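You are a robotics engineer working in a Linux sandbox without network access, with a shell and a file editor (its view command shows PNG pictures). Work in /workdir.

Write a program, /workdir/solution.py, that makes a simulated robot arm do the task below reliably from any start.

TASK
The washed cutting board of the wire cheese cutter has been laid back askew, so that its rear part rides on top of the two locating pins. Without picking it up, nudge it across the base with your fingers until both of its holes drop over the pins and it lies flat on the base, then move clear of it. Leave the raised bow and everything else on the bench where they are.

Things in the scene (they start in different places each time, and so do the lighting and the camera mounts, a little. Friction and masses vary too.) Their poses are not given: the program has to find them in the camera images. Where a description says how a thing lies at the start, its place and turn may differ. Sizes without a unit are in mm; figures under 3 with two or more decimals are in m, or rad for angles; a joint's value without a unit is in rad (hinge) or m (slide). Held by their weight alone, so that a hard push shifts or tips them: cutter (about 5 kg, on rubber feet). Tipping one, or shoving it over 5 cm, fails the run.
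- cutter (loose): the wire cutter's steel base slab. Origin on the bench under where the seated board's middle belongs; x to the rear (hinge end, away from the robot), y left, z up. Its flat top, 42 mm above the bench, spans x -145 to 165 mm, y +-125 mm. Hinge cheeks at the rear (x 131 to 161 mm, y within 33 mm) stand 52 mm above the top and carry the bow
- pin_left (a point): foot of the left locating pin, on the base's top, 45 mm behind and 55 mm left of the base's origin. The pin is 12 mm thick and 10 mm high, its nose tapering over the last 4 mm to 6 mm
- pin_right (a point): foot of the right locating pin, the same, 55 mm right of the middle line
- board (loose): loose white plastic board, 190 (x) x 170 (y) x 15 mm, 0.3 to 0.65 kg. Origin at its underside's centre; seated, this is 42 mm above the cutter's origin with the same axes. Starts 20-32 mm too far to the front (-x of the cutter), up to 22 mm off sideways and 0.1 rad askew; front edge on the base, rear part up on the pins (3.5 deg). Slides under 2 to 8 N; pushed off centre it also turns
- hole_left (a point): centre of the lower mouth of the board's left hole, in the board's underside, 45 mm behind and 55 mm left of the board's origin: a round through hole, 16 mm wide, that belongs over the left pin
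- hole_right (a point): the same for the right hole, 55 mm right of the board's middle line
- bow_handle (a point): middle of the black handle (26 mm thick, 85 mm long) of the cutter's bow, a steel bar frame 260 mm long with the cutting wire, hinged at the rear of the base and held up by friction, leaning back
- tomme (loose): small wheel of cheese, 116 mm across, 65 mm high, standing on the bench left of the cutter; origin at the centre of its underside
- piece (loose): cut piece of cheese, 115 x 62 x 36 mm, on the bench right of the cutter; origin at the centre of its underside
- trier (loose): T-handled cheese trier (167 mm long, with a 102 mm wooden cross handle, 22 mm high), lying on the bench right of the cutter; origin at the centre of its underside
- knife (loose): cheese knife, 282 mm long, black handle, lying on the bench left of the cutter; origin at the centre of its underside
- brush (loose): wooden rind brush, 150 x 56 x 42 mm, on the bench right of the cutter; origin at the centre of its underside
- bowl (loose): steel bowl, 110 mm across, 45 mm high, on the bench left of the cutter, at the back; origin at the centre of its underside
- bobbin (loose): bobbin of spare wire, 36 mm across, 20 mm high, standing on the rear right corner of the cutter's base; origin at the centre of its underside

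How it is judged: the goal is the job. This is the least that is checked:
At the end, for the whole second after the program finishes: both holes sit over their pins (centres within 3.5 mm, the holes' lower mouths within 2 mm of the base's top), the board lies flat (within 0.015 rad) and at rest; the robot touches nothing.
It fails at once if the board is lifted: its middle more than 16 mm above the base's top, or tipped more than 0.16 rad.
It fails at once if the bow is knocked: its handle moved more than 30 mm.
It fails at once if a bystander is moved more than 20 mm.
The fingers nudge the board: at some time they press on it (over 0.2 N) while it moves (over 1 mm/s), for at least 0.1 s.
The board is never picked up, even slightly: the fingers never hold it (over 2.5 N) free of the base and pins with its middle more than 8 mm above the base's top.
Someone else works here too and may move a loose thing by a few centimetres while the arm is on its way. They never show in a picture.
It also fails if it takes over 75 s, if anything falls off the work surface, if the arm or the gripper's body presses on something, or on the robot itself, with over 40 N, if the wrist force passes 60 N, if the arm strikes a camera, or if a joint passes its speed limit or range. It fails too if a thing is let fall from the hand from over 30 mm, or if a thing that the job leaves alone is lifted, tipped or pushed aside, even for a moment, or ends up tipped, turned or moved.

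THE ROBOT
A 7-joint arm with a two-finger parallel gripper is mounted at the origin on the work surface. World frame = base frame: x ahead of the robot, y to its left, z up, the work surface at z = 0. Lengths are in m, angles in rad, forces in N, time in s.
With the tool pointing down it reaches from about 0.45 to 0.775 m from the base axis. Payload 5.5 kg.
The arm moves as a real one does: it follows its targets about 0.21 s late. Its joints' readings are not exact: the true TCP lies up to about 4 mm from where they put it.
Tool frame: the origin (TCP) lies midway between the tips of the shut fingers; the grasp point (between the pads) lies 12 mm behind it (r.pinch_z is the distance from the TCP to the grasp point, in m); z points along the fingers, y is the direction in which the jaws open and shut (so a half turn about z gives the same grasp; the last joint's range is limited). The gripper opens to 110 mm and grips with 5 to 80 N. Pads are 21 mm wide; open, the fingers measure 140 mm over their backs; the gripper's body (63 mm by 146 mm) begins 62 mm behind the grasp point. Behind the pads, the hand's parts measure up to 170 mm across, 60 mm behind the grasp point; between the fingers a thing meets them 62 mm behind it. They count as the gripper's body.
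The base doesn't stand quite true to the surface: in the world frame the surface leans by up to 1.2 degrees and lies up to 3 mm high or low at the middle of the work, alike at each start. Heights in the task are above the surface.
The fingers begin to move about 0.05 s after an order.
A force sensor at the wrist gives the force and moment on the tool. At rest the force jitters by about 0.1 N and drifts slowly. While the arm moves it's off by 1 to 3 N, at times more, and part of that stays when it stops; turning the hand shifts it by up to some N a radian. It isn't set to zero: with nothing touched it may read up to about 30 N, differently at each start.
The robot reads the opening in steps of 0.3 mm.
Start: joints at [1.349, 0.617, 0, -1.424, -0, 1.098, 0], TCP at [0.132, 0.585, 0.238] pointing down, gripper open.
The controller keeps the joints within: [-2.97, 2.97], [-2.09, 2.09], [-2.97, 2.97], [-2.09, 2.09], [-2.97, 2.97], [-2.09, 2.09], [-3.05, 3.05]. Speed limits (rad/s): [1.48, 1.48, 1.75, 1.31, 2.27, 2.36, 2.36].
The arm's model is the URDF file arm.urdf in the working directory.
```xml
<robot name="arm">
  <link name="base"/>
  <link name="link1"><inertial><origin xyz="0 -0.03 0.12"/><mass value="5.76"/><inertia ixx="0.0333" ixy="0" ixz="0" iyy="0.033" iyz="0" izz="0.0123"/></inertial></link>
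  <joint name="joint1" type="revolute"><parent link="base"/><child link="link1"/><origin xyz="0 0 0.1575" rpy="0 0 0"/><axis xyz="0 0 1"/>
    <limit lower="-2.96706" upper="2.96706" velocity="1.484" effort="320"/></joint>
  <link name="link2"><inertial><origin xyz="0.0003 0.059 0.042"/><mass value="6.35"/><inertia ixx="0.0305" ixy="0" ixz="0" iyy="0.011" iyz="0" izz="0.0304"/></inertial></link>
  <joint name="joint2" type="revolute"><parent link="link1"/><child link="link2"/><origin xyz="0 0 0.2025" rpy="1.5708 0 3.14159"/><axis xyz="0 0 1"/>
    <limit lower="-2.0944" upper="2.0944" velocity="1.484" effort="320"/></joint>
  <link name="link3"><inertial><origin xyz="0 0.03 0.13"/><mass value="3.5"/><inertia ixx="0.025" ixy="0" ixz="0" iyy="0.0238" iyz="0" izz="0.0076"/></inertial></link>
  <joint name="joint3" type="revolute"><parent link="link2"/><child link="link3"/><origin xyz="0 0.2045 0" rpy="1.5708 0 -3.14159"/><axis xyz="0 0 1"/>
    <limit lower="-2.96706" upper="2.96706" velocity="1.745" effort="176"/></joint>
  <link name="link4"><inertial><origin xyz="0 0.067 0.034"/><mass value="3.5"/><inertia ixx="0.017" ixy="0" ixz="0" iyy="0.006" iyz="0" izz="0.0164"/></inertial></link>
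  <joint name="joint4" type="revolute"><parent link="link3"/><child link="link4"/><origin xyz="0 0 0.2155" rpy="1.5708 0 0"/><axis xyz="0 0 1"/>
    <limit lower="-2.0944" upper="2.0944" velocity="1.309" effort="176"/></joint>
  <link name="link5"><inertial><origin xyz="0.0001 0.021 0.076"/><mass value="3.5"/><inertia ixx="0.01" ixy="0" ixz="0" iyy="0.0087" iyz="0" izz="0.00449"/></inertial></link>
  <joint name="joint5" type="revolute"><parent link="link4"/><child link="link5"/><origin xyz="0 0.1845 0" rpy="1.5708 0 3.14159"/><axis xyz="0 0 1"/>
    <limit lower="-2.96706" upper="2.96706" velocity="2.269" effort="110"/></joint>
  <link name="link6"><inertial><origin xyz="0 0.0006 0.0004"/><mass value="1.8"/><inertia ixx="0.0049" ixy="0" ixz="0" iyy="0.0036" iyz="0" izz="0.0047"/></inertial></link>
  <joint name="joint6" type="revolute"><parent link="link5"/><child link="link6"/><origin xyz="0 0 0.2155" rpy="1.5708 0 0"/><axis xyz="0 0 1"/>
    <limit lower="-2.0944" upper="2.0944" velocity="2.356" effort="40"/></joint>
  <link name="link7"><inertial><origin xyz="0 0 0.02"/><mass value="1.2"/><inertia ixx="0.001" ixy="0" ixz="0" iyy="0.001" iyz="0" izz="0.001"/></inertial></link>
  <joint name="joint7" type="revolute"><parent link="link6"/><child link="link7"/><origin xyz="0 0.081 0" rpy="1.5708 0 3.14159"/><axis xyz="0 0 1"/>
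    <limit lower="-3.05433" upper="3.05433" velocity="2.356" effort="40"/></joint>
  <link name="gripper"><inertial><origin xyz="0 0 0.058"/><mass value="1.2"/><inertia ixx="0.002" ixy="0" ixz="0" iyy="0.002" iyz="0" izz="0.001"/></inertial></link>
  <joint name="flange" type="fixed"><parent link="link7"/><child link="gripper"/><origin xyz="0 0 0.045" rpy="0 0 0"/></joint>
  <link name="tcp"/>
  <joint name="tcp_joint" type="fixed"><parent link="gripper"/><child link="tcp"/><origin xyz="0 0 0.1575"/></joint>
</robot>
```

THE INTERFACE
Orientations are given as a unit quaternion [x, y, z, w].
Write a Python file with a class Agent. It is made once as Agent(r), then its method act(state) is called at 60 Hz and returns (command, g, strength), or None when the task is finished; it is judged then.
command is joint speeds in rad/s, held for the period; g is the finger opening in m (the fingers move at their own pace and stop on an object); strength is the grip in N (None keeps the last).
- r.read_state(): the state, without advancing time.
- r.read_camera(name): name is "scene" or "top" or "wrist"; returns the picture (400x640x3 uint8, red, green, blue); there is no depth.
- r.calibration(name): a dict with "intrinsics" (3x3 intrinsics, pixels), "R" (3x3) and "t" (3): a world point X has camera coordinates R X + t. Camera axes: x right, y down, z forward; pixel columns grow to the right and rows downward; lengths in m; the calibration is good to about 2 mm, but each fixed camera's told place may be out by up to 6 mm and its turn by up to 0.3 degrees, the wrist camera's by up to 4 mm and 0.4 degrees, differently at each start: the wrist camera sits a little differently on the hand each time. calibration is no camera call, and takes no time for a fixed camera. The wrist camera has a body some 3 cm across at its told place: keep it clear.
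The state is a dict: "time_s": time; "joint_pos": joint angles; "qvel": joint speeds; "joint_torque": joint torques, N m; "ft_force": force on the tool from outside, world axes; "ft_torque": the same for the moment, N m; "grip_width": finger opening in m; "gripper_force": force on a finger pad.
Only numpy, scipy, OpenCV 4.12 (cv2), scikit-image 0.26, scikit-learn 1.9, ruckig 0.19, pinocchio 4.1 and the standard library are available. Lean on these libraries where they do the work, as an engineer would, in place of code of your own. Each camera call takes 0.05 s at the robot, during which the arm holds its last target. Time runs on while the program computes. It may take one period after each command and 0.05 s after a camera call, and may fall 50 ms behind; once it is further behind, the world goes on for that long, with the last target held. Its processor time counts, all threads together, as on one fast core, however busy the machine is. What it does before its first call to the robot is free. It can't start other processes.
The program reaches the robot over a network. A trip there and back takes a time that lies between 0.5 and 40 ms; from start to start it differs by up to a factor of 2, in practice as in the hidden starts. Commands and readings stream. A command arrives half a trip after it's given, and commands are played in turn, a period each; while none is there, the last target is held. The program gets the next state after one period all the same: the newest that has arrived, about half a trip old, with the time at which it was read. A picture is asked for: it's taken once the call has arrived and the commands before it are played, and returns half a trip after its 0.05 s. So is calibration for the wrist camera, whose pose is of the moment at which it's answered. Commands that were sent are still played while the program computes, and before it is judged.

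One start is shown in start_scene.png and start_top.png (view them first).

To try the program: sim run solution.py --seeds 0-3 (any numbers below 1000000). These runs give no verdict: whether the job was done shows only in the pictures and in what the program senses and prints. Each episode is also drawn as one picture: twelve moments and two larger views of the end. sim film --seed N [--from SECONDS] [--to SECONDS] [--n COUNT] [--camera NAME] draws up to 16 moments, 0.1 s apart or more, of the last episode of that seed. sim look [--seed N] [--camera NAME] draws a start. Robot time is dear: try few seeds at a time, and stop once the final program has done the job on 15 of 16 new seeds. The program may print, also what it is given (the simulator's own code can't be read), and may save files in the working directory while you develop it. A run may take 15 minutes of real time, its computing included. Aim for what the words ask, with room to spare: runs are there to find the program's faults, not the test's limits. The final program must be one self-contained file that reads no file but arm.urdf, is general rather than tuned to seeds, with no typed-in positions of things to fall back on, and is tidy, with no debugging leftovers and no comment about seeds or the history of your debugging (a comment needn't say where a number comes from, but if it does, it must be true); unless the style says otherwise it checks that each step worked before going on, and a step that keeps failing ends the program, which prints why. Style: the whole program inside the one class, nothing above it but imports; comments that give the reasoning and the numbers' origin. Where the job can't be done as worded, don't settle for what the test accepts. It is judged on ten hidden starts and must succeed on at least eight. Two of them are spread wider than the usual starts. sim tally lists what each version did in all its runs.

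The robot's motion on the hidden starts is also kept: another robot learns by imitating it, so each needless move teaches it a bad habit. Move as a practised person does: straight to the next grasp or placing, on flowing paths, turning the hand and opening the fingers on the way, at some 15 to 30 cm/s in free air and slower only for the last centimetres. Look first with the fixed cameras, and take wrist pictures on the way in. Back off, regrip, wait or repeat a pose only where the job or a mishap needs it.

```bash
cd /workdir; ls -la; sim --help; sim run --help; sim look --help; nproc
```

View /workdir/start_scene.png

View /workdir/start_top.png

```text
total 720
drwxr-xr-x  3 agent agent   4096 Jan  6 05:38 .
drwxr-xr-x 23 root  root    4096 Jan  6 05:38 ..
-rw-r--r--  1 agent agent   3287 Jan  1  1970 arm.urdf
drwxr-xr-x  2 agent agent   4096 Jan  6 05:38 pics
-rw-r--r--  1 agent agent 367047 Jan  1  1970 start_scene.png
-rw-r--r--  1 agent agent 349836 Jan  1  1970 start_top.png
usage: sim [-h] {run,look,film,tally} ...

positional arguments:
  {run,look,film,tally}

options:
  -h, --help            show this help message and exit
usage: sim run [-h] [--seeds SEEDS] [--film] program

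positional arguments:
  program

options:
  -h, --help     show this help message and exit
  --seeds SEEDS
  --film
usage: sim look [-h] [--seed SEED] [--camera CAMERA]

options:
  -h, --help       show this help message and exit
  --seed SEED
  --camera CAMERA
4
```

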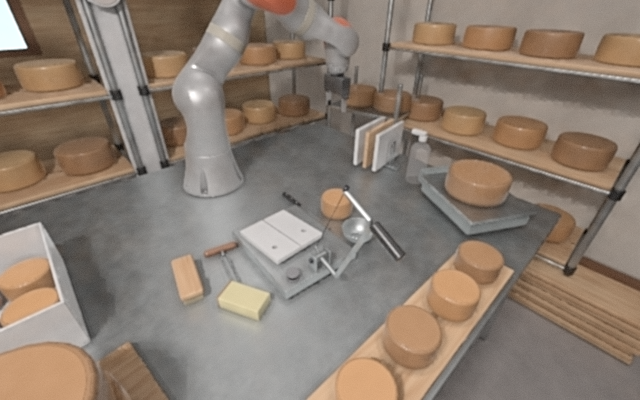

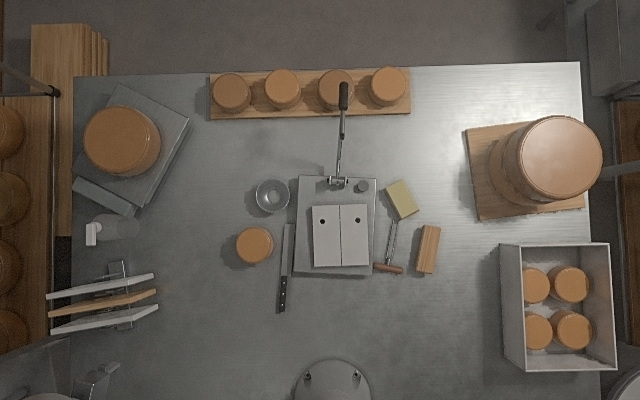

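```bash
cd /workdir; cat > probe.py <<'E'
import numpy as np, cv2, pickle, time
class Agent:
    def __init__(s,r):
        s.r=r
        d={}
        for n in ['scene','top','wrist']:
            d[n]=(r.read_camera(n),r.calibration(n)); print(n,d[n][1])
        print(r.read_state(), r.pinch_z, [a for a in dir(r) if a[0]!='_'])
        d['state']=r.read_state()
        pickle.dump(d,open('probe_%d.pkl'%(time.time()*1000),'wb'))
    def act(s,st): return None
E
sim run probe.py --seeds 0; ls . pics; for s in 1 2 3; do sim look --seed $s --camera top; done; sim look --seed 0 --camera wrist; sim tally
```

```text
seed 0: ran (1.47 s)
  peaks (forces smoothed over 0.04 s; joint_speed as a share of its limit): {'wrist_N': 0.03, 'joint_speed': 0.0}
  printed:
    scene {'intrinsics': array([[309.94526286,   0.        , 319.55435727],
           [  0.        , 309.94526286, 196.36911089],
           [  0.        ,   0.        ,   1.        ]]), 'R': array([[ 0.69324963,  0.72054617,  0.01477041],
           [ 0.41740905, -0.38472032, -0.82326178],
           [-0.58751564,  0.57689123, -0.56746972]]), 't': array([-0.45102635, -0.10375297,  1.32242428])}
    top {'intrinsics': array([[406.05888696,   0.        , 317.52582788],
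           [  0.        , 406.05888696, 201.69668383],
           [  0.        ,   0.        ,   1.        ]]), 'R': array([[-0.00733061, -0.99989841, -0.01222448],
           [-0.99514048,  0.00849505, -0.09809817],
           [ 0.09819205,  0.01144595, -0.99510166]]), 't': array([0.01456356, 0.6512884 , 1.26339503])}
    wrist {'intrinsics': array([[337.71778737,   0.        , 316.74807367],
           [  0.        , 337.71778737, 202.45524786],
           [  0.        ,   0.        ,   1.        ]]), 'R': array([[ 9.75562640e-01, -2.19721366e-01, -2.38509112e-04],
           [-2.08022825e-01, -9.23969520e-01,  3.20946773e-01],
           [-7.07392386e-02, -3.13054066e-01, -9.47097203e-01]]), 't': array([0.00475468, 0.52598353, 0.57576196])}
    {'time_s': 0.175, 'joint_pos': array([ 1.34900060e+00,  6.17302288e-01, -3.08310407e-06, -1.42439812e+00,
           -1.39144329e-06,  1.09829812e+00, -3.31250411e-06]), 'qvel': array([-0.00071142,  0.00024218,  0.00082814,  0.00046835, -0.00110854,
           -0.00017475,  0.00018781]), 'joint_torque': array([ 6.95961601e-02, -6.07214579e+01, -5.05281642e-01,  2.46283587e+01,
           -6.35922861e-01,  1.00957150e-02, -1.30608138e-02]), 'ft_force': array([  3.41656434,   6.5476436 , -10.88411197]), 'ft_torque': array([ 0.26946993, -0.01343438,  0.06449409]), 'gripper_force': 0.0, 'grip_width': 0.1104} 0.0125 ['Unreachable', 'calibration', 'pinch_z', 'read_camera', 'read_state']
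1 run
.:
arm.urdf
pics
probe.py
probe_1799213951356.pkl
start_scene.png
start_top.png

pics:
picture: /workdir/pics/look_1.png
picture: /workdir/pics/look_2.png
picture: /workdir/pics/look_3.png
picture: /workdir/pics/look_4.png
version 1, probe.py: 1 runs, on seeds 0; peak wrist force 0 N, highest fall 0 mm, largest shift of a thing to be left alone 0 mm
The program as it stands hasn't run.
```

```bash
cd /workdir; cat > v.py <<'E'
import cv2,numpy as np,pickle,glob
ims=[cv2.imread('pics/look_%d.png'%i) for i in (1,2,3,4)]
print([i.shape for i in ims])
cv2.imwrite('a.png',np.vstack([np.hstack(ims[:2]),np.hstack(ims[2:])]))
d=pickle.load(open(glob.glob('probe_*.pkl')[0],'rb'))
a=cv2.resize(d['top'][0][140:300,250:410,::-1],None,fx=5,fy=5,interpolation=cv2.INTER_CUBIC)
b=cv2.resize(d['scene'][0][160:320,220:380,::-1],None,fx=5,fy=5,interpolation=cv2.INTER_CUBIC)
cv2.imwrite('b.png',np.hstack([a,b]))
E
python3 v.py
```

View /workdir/a.png

View /workdir/b.png

```text
[(400, 640, 3), (400, 640, 3), (400, 640, 3), (400, 640, 3)]
```

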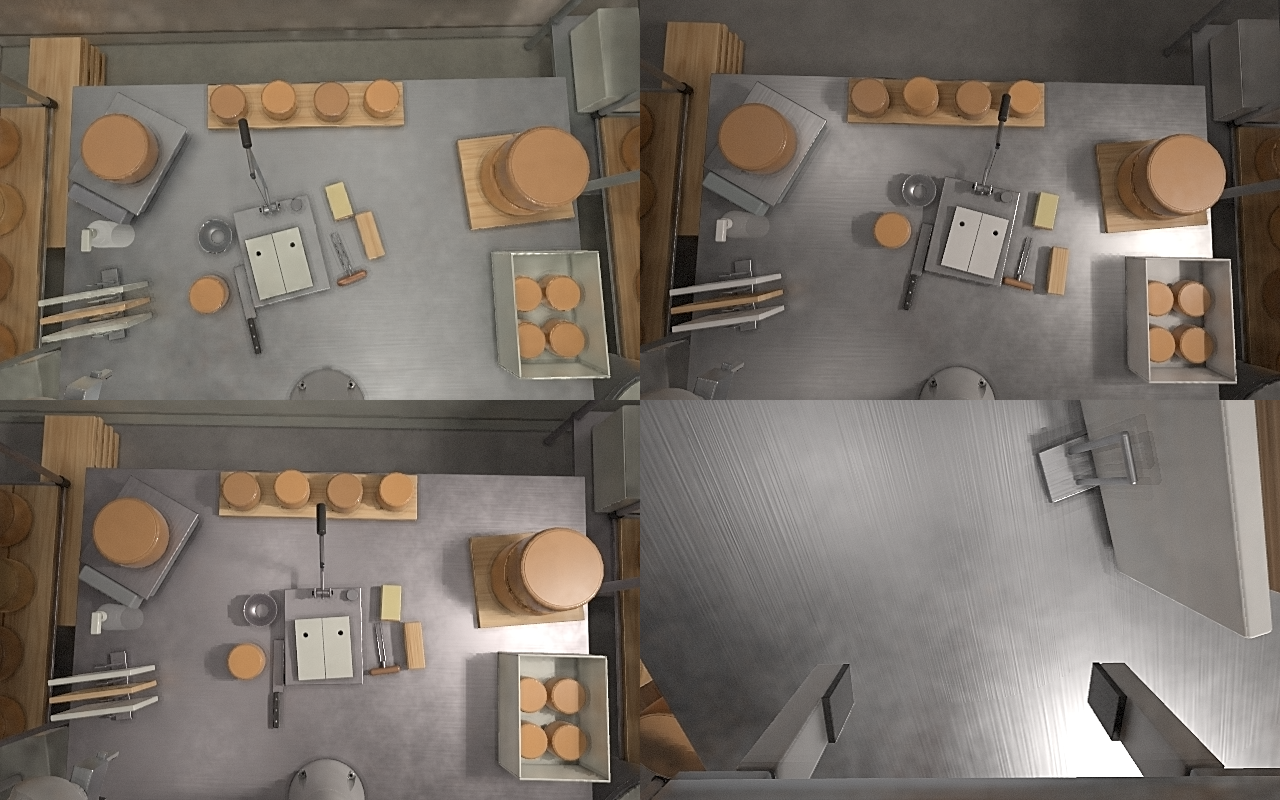

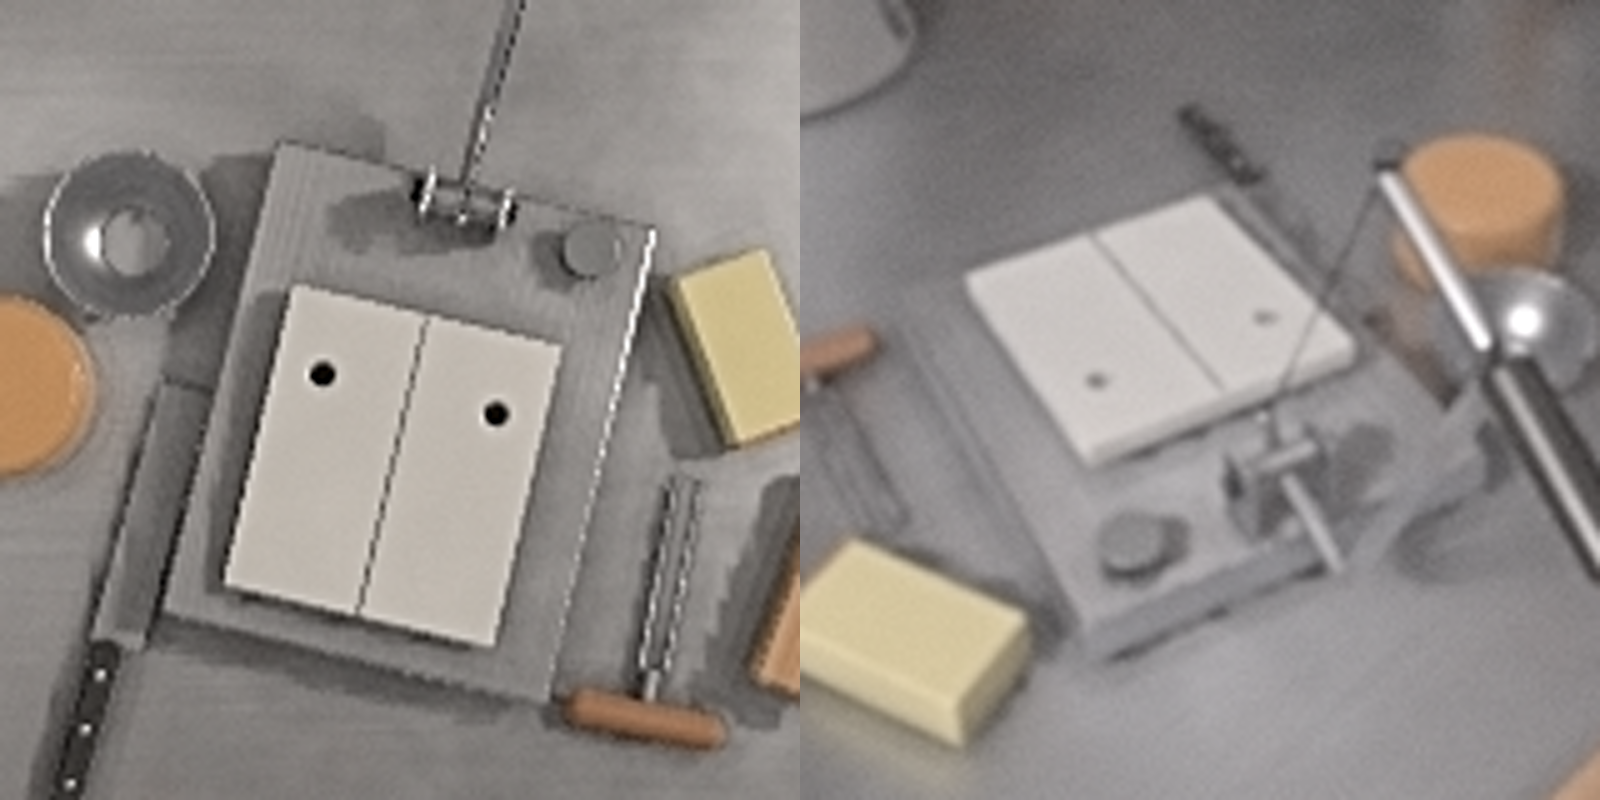

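```bash
cd /workdir; cat > g.py <<'E'
import cv2,numpy as np,pickle,glob
d=pickle.load(open(glob.glob('probe_*.pkl')[0],'rb'))
cv2.imwrite('a.png',np.vstack([cv2.resize(d[n][0][:,:,::-1],None,fx=2,fy=2,interpolation=cv2.INTER_CUBIC) for n in('top','scene')]))
def bp(n,u,v,z):
    c=d[n][1];o=-c['R'].T@c['t'];r=c['R'].T@np.linalg.solve(c['intrinsics'],[u,v,1]);return o+r*(z-o[2])/r[2]
for p in [(293,287),(562,347),(493,646),(226,583)]: print(bp('top',250+p[0]/5,140+p[1]/5,.06))
import ruckig; print([a for a in dir(ruckig.InputParameter(3)) if a[0]!='_'])
E
python3 g.py; for s in 4 5 6 7 8 9 10 11 12 13 14 15; do sim look --seed $s --camera top; done >/dev/null; python3 -c "
import cv2,numpy as np
I=[cv2.imread('pics/look_%d.png'%i)[60:400,150:500] for i in range(5,17)]
cv2.imwrite('b.png',np.vstack([np.hstack(I[k:k+4]) for k in (0,4,8)]))"; sim tally
```

View /workdir/a.png

View /workdir/b.png

```text
[0.66236396 0.03687627 0.06      ]
[ 0.62335621 -0.13037353  0.06      ]
[ 0.43970162 -0.08474543  0.06      ]
[0.47916811 0.07914319 0.06      ]
['control_interface', 'current_acceleration', 'current_position', 'current_velocity', 'degrees_of_freedom', 'duration_discretization', 'enabled', 'intermediate_positions', 'interrupt_calculation_duration', 'max_acceleration', 'max_jerk', 'max_position', 'max_velocity', 'min_acceleration', 'min_position', 'min_velocity', 'minimum_duration', 'per_dof_control_interface', 'per_dof_synchronization', 'per_section_max_acceleration', 'per_section_max_jerk', 'per_section_max_position', 'per_section_max_velocity', 'per_section_min_acceleration', 'per_section_min_position', 'per_section_min_velocity', 'per_section_minimum_duration', 'synchronization', 'target_acceleration', 'target_position', 'target_velocity', 'validate']
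version 1, probe.py: 1 runs, on seeds 0; peak wrist force 0 N, highest fall 0 mm, largest shift of a thing to be left alone 0 mm
The program as it stands hasn't run.
```

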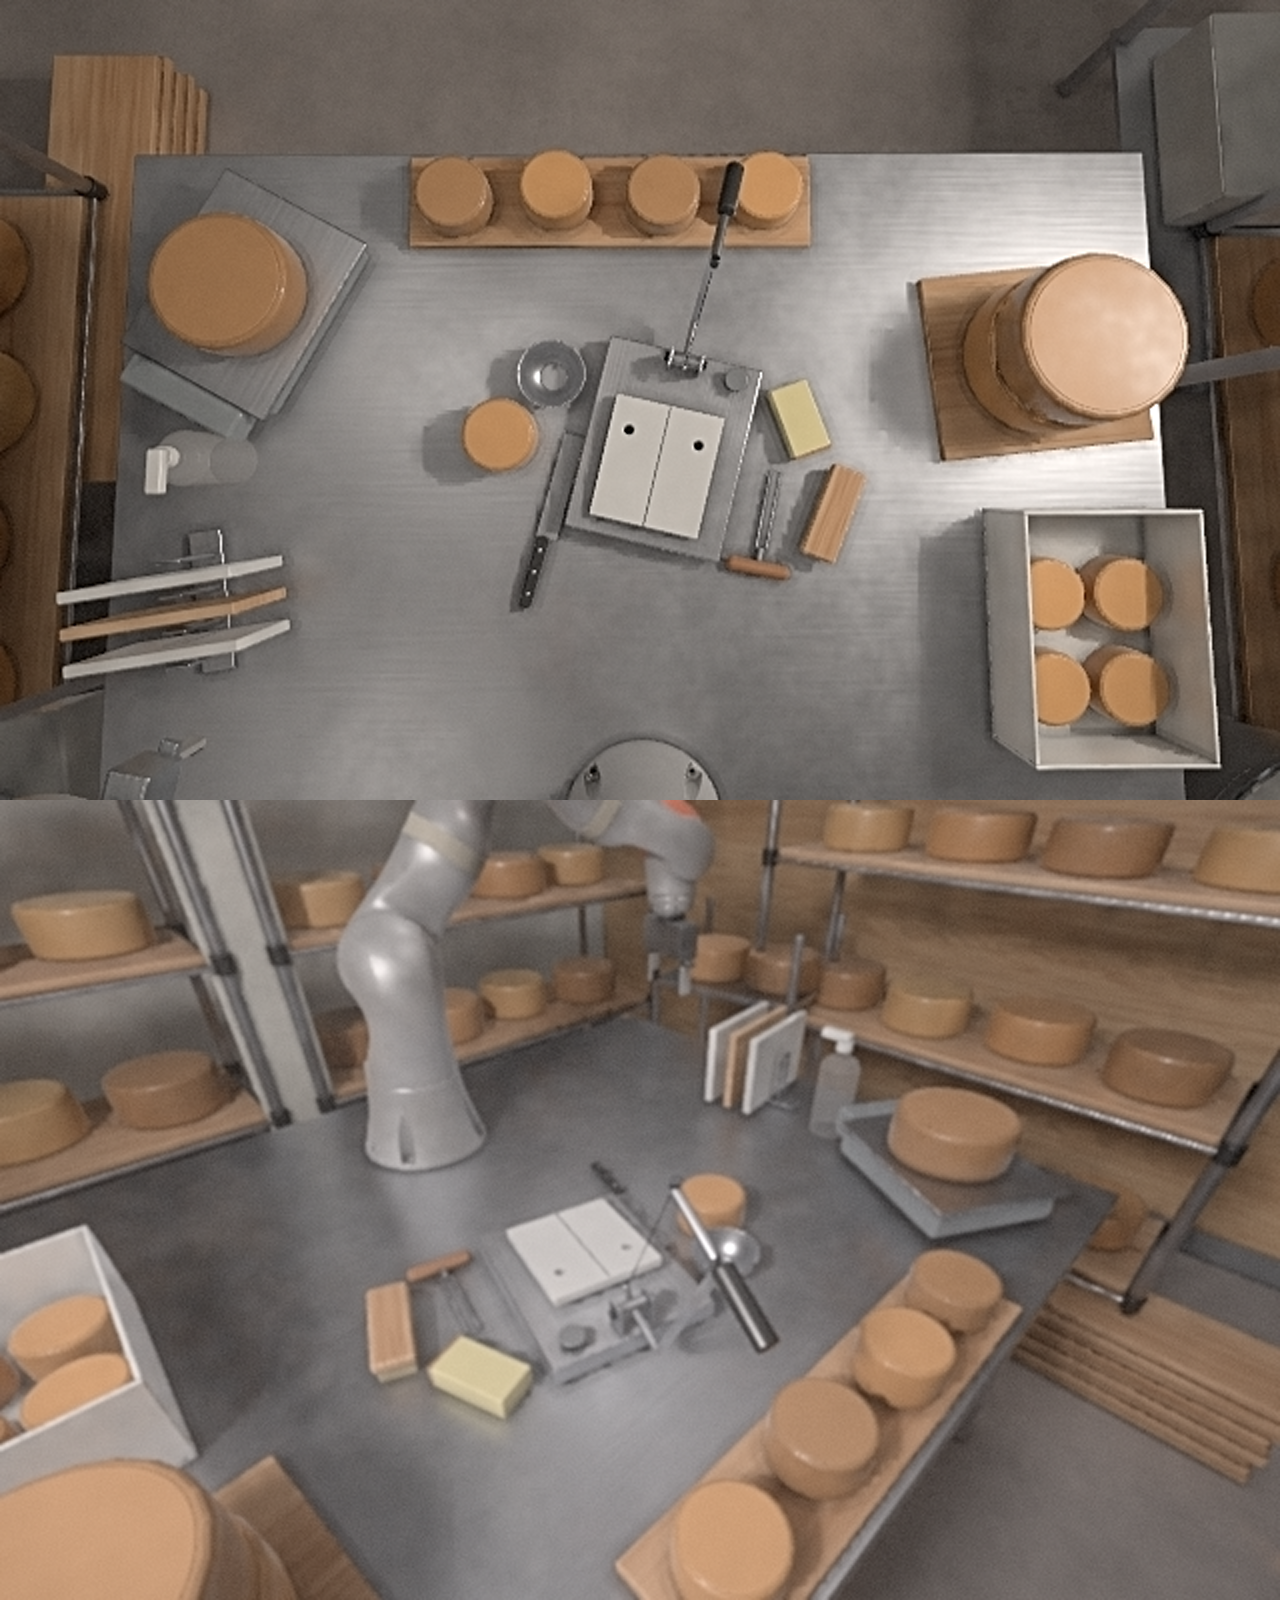

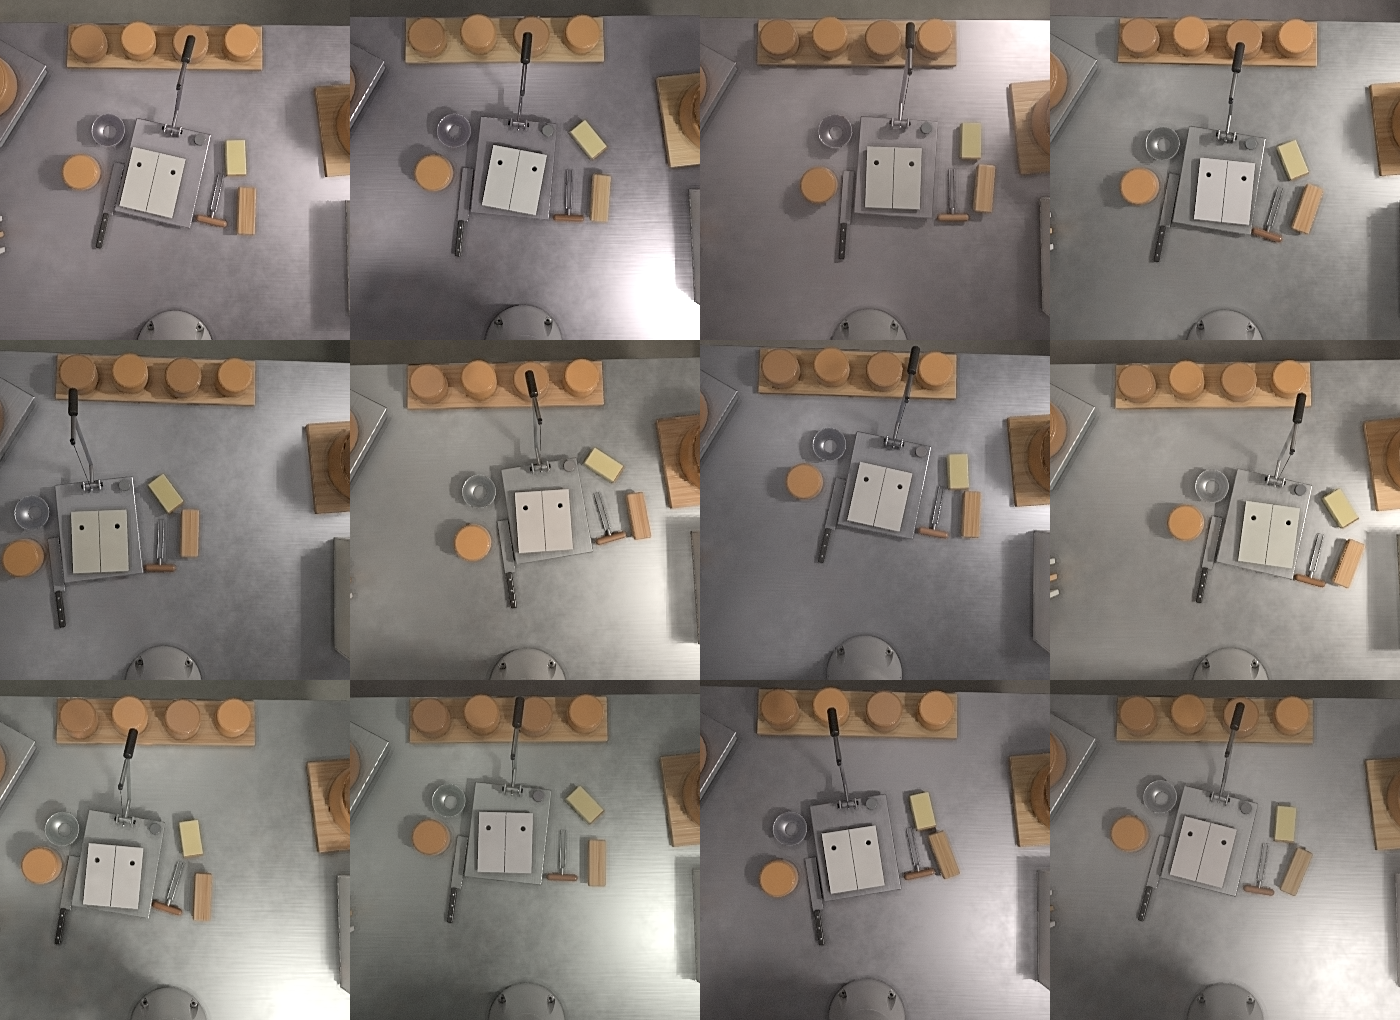

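```bash
cd /workdir; mkdir -p data; cat > probe2.py <<'E'
import numpy as np, cv2, pickle, time, pinocchio as pin
from scipy.spatial.transform import Rotation as Rot
def find(img,c):
    g=cv2.cvtColor(img,cv2.COLOR_RGB2GRAY).astype(np.float32)
    s=.004;xs=np.arange(.25,.95,s);ys=np.arange(-.45,.45,s)
    H=c['intrinsics']@np.c_[c['R'][:,0]*s,c['R'][:,1]*s,c['R']@[xs[0],ys[0],.063]+c['t']]
    m=cv2.warpPerspective(np.log(g+20),H,(len(xs),len(ys)),flags=cv2.INTER_LINEAR|cv2.WARP_INVERSE_MAP)
    k=np.arange(-34,35)*s;X,Y=np.meshgrid(k,k);best=(-1,)
    for a in np.arange(-.7,.7,.03):
        x=X*np.cos(a)+Y*np.sin(a);y=-X*np.sin(a)+Y*np.cos(a)
        t=np.clip(np.minimum(np.minimum(.095-abs(x),.085-abs(y)),np.hypot(x-.045,abs(y)-.055)-.008)/s+.5,0,1).astype(np.float32)
        r=cv2.matchTemplate(m-cv2.GaussianBlur(m,(0,0),2),t-cv2.GaussianBlur(t,(0,0),2),cv2.TM_CCOEFF_NORMED)
        _,v,_,l=cv2.minMaxLoc(r)
        if v>best[0]:best=(v,xs[l[0]+34],ys[l[1]+34],a)
    return best
class Agent:
    def __init__(s,r):
        s.r=r;s.m=pin.buildModelFromUrdf('arm.urdf');s.d=s.m.createData();s.f=s.m.getFrameId('tcp')
        s.st=r.read_state();s.q=s.st['joint_pos'].copy();s.g=.11;s.pics=[];s.log=[];s.gen=s.run()
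    def fk(s,q):
        pin.framesForwardKinematics(s.m,s.d,q);return s.d.oMf[s.f].homogeneous.copy()
    def snap(s,n,tag):
        t0=s.r.read_state()['time_s'];i=s.r.read_camera(n);t1=s.r.read_state()['time_s'];c=s.r.calibration(n);st=s.r.read_state()
        s.pics.append(dict(name=n,tag=tag,img=i,cal=c,T=s.fk(st['joint_pos']),t=(t0,t1,st['time_s']),w=st['grip_width']));print(tag,t0,t1,st['time_s']);return i,c
    def go(s,p,yaw,T,snaps=()):
        A=s.fk(s.q);R1=Rot.from_euler('z',yaw).as_matrix()@np.diag([-1,1,-1.]);w=pin.log3(R1@A[:3,:3].T);n=int(T*60)
        for i in range(1,n+36):
            u=min(i/n,1);u=u**3*(10-15*u+6*u*u);C=s.fk(s.q)
            e=np.r_[A[:3,3]+u*(p-A[:3,3])-C[:3,3],pin.log3(pin.exp3(w*u)@A[:3,:3]@C[:3,:3].T)]
            J=pin.computeFrameJacobian(s.m,s.d,s.q,s.f,pin.LOCAL_WORLD_ALIGNED);J[:,2]=0
            v=np.clip(np.linalg.pinv(J)@e*60,-1.1,1.1);v=(np.clip(s.q+v/60,s.m.lowerPositionLimit+.02,s.m.upperPositionLimit-.02)-s.q)*60;s.q+=v/60
            yield v
            if i in snaps:s.snap('wrist','moving')
    def run(s):
        v,x,y,a=find(*s.snap('top','start'));print(v,x,y,a);s.snap('scene','start');s.snap('wrist','start')
        R=Rot.from_euler('z',a).as_matrix();P=lambda *p:R@p+[x,y,0]
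        yield from s.go(P(-.10,0,.22),a,3.5,(150,170));s.snap('wrist','hover');s.snap('top','hover')
        yield from s.go(P(-.115,0,.13),a,1,(30,));s.snap('wrist','mid')
        yield from s.go(P(-.11,0,.07),a,1);s.snap('wrist','front');s.snap('top','front');s.snap('scene','front')
        s.g=0
        yield from s.go(P(-.02,.11,.085),a,1.2);s.snap('wrist','side')
        pickle.dump((s.pics,s.log,(x,y,a)),open('data/p2_%d.pkl'%(time.time()*1000),'wb'))
    def act(s,st):
        s.st=st;s.log.append((st,s.q.copy()))
        v=next(s.gen,None)
        return None if v is None else (v,s.g,20)
E
sim run probe2.py --seeds 0-2; cat > v.py <<'E'
import cv2,numpy as np,pickle,glob
rows=[]
for f in sorted(glob.glob('data/p2*')):
    P=pickle.load(open(f,'rb'))[0]
    rows.append(np.hstack([p['img'][:,:,::-1] for p in P if p['name']=='wrist' and p['tag'] in('hover','front','side')]))
cv2.imwrite('a.png',np.vstack(rows))
E
python3 v.py
```

View /workdir/a.png

```text
seed 0: ran (11.14 s)
  peaks (forces smoothed over 0.04 s; joint_speed as a share of its limit): {'wrist_N': 2.69, 'joint_speed': 0.57}
  printed:
    start 0.0 0.0583 0.0583
    0.6366338729858398 0.5540000000000003 -0.02199999999999963 -0.24999999999999956
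    start 0.0583 0.1083 0.1083
    start 0.1083 0.1667 0.175
    moving 2.675 2.7333 2.7417
    moving 3.075 3.1417 3.1417
    hover 4.3917 4.45 4.4583
    hover 4.4583 4.5083 4.5083
    moving 5.0083 5.0667 5.075
    mid 6.1583 6.2167 6.225
    front 7.8083 7.875 7.8833
    front 7.8833 7.9333 7.9333
    front 7.9333 7.9917 7.9917
    side 9.775 9.8417 9.8417
seed 1: ran (11.17 s)
  peaks (forces smoothed over 0.04 s; joint_speed as a share of its limit): {'wrist_N': 2.09, 'joint_speed': 0.41}
  printed:
    start 0.0 0.0583 0.0583
    0.650629460811615 0.4580000000000002 0.15000000000000052 0.23000000000000087
    start 0.0583 0.1167 0.1167
    start 0.1167 0.1667 0.175
    moving 2.675 2.7333 2.7417
    moving 3.075 3.1417 3.15
    hover 4.4 4.4583 4.4667
    hover 4.4667 4.525 4.525
    moving 5.025 5.0917 5.1
    mid 6.1833 6.2417 6.25
    front 7.8333 7.8917 7.9
    front 7.9 7.9583 7.9583
    front 7.9583 8.0167 8.0167
    side 9.8 9.8583 9.8667
seed 2: ran (11.13 s)
  peaks (forces smoothed over 0.04 s; joint_speed as a share of its limit): {'wrist_N': 2.87, 'joint_speed': 0.6}
  printed:
    start 0.0 0.0583 0.0583
    0.6450770497322083 0.5260000000000002 -0.04599999999999965 -0.24999999999999956
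    start 0.0583 0.1083 0.1083
    start 0.1083 0.1667 0.1667
    moving 2.6667 2.725 2.7333
    moving 3.0667 3.125 3.1333
    hover 4.3833 4.4417 4.45
    hover 4.45 4.5083 4.5083
    moving 5.0083 5.0667 5.075
    mid 6.1583 6.2167 6.225
    front 7.8083 7.875 7.875
    front 7.875 7.9333 7.9333
    front 7.9333 7.9833 7.9833
    side 9.7667 9.825 9.8333
seed 0 drawn, picture: /workdir/pics/film_4_0.png
seed 1 drawn, picture: /workdir/pics/film_4_1.png
seed 2 drawn, picture: /workdir/pics/film_4_2.png
3 run
```

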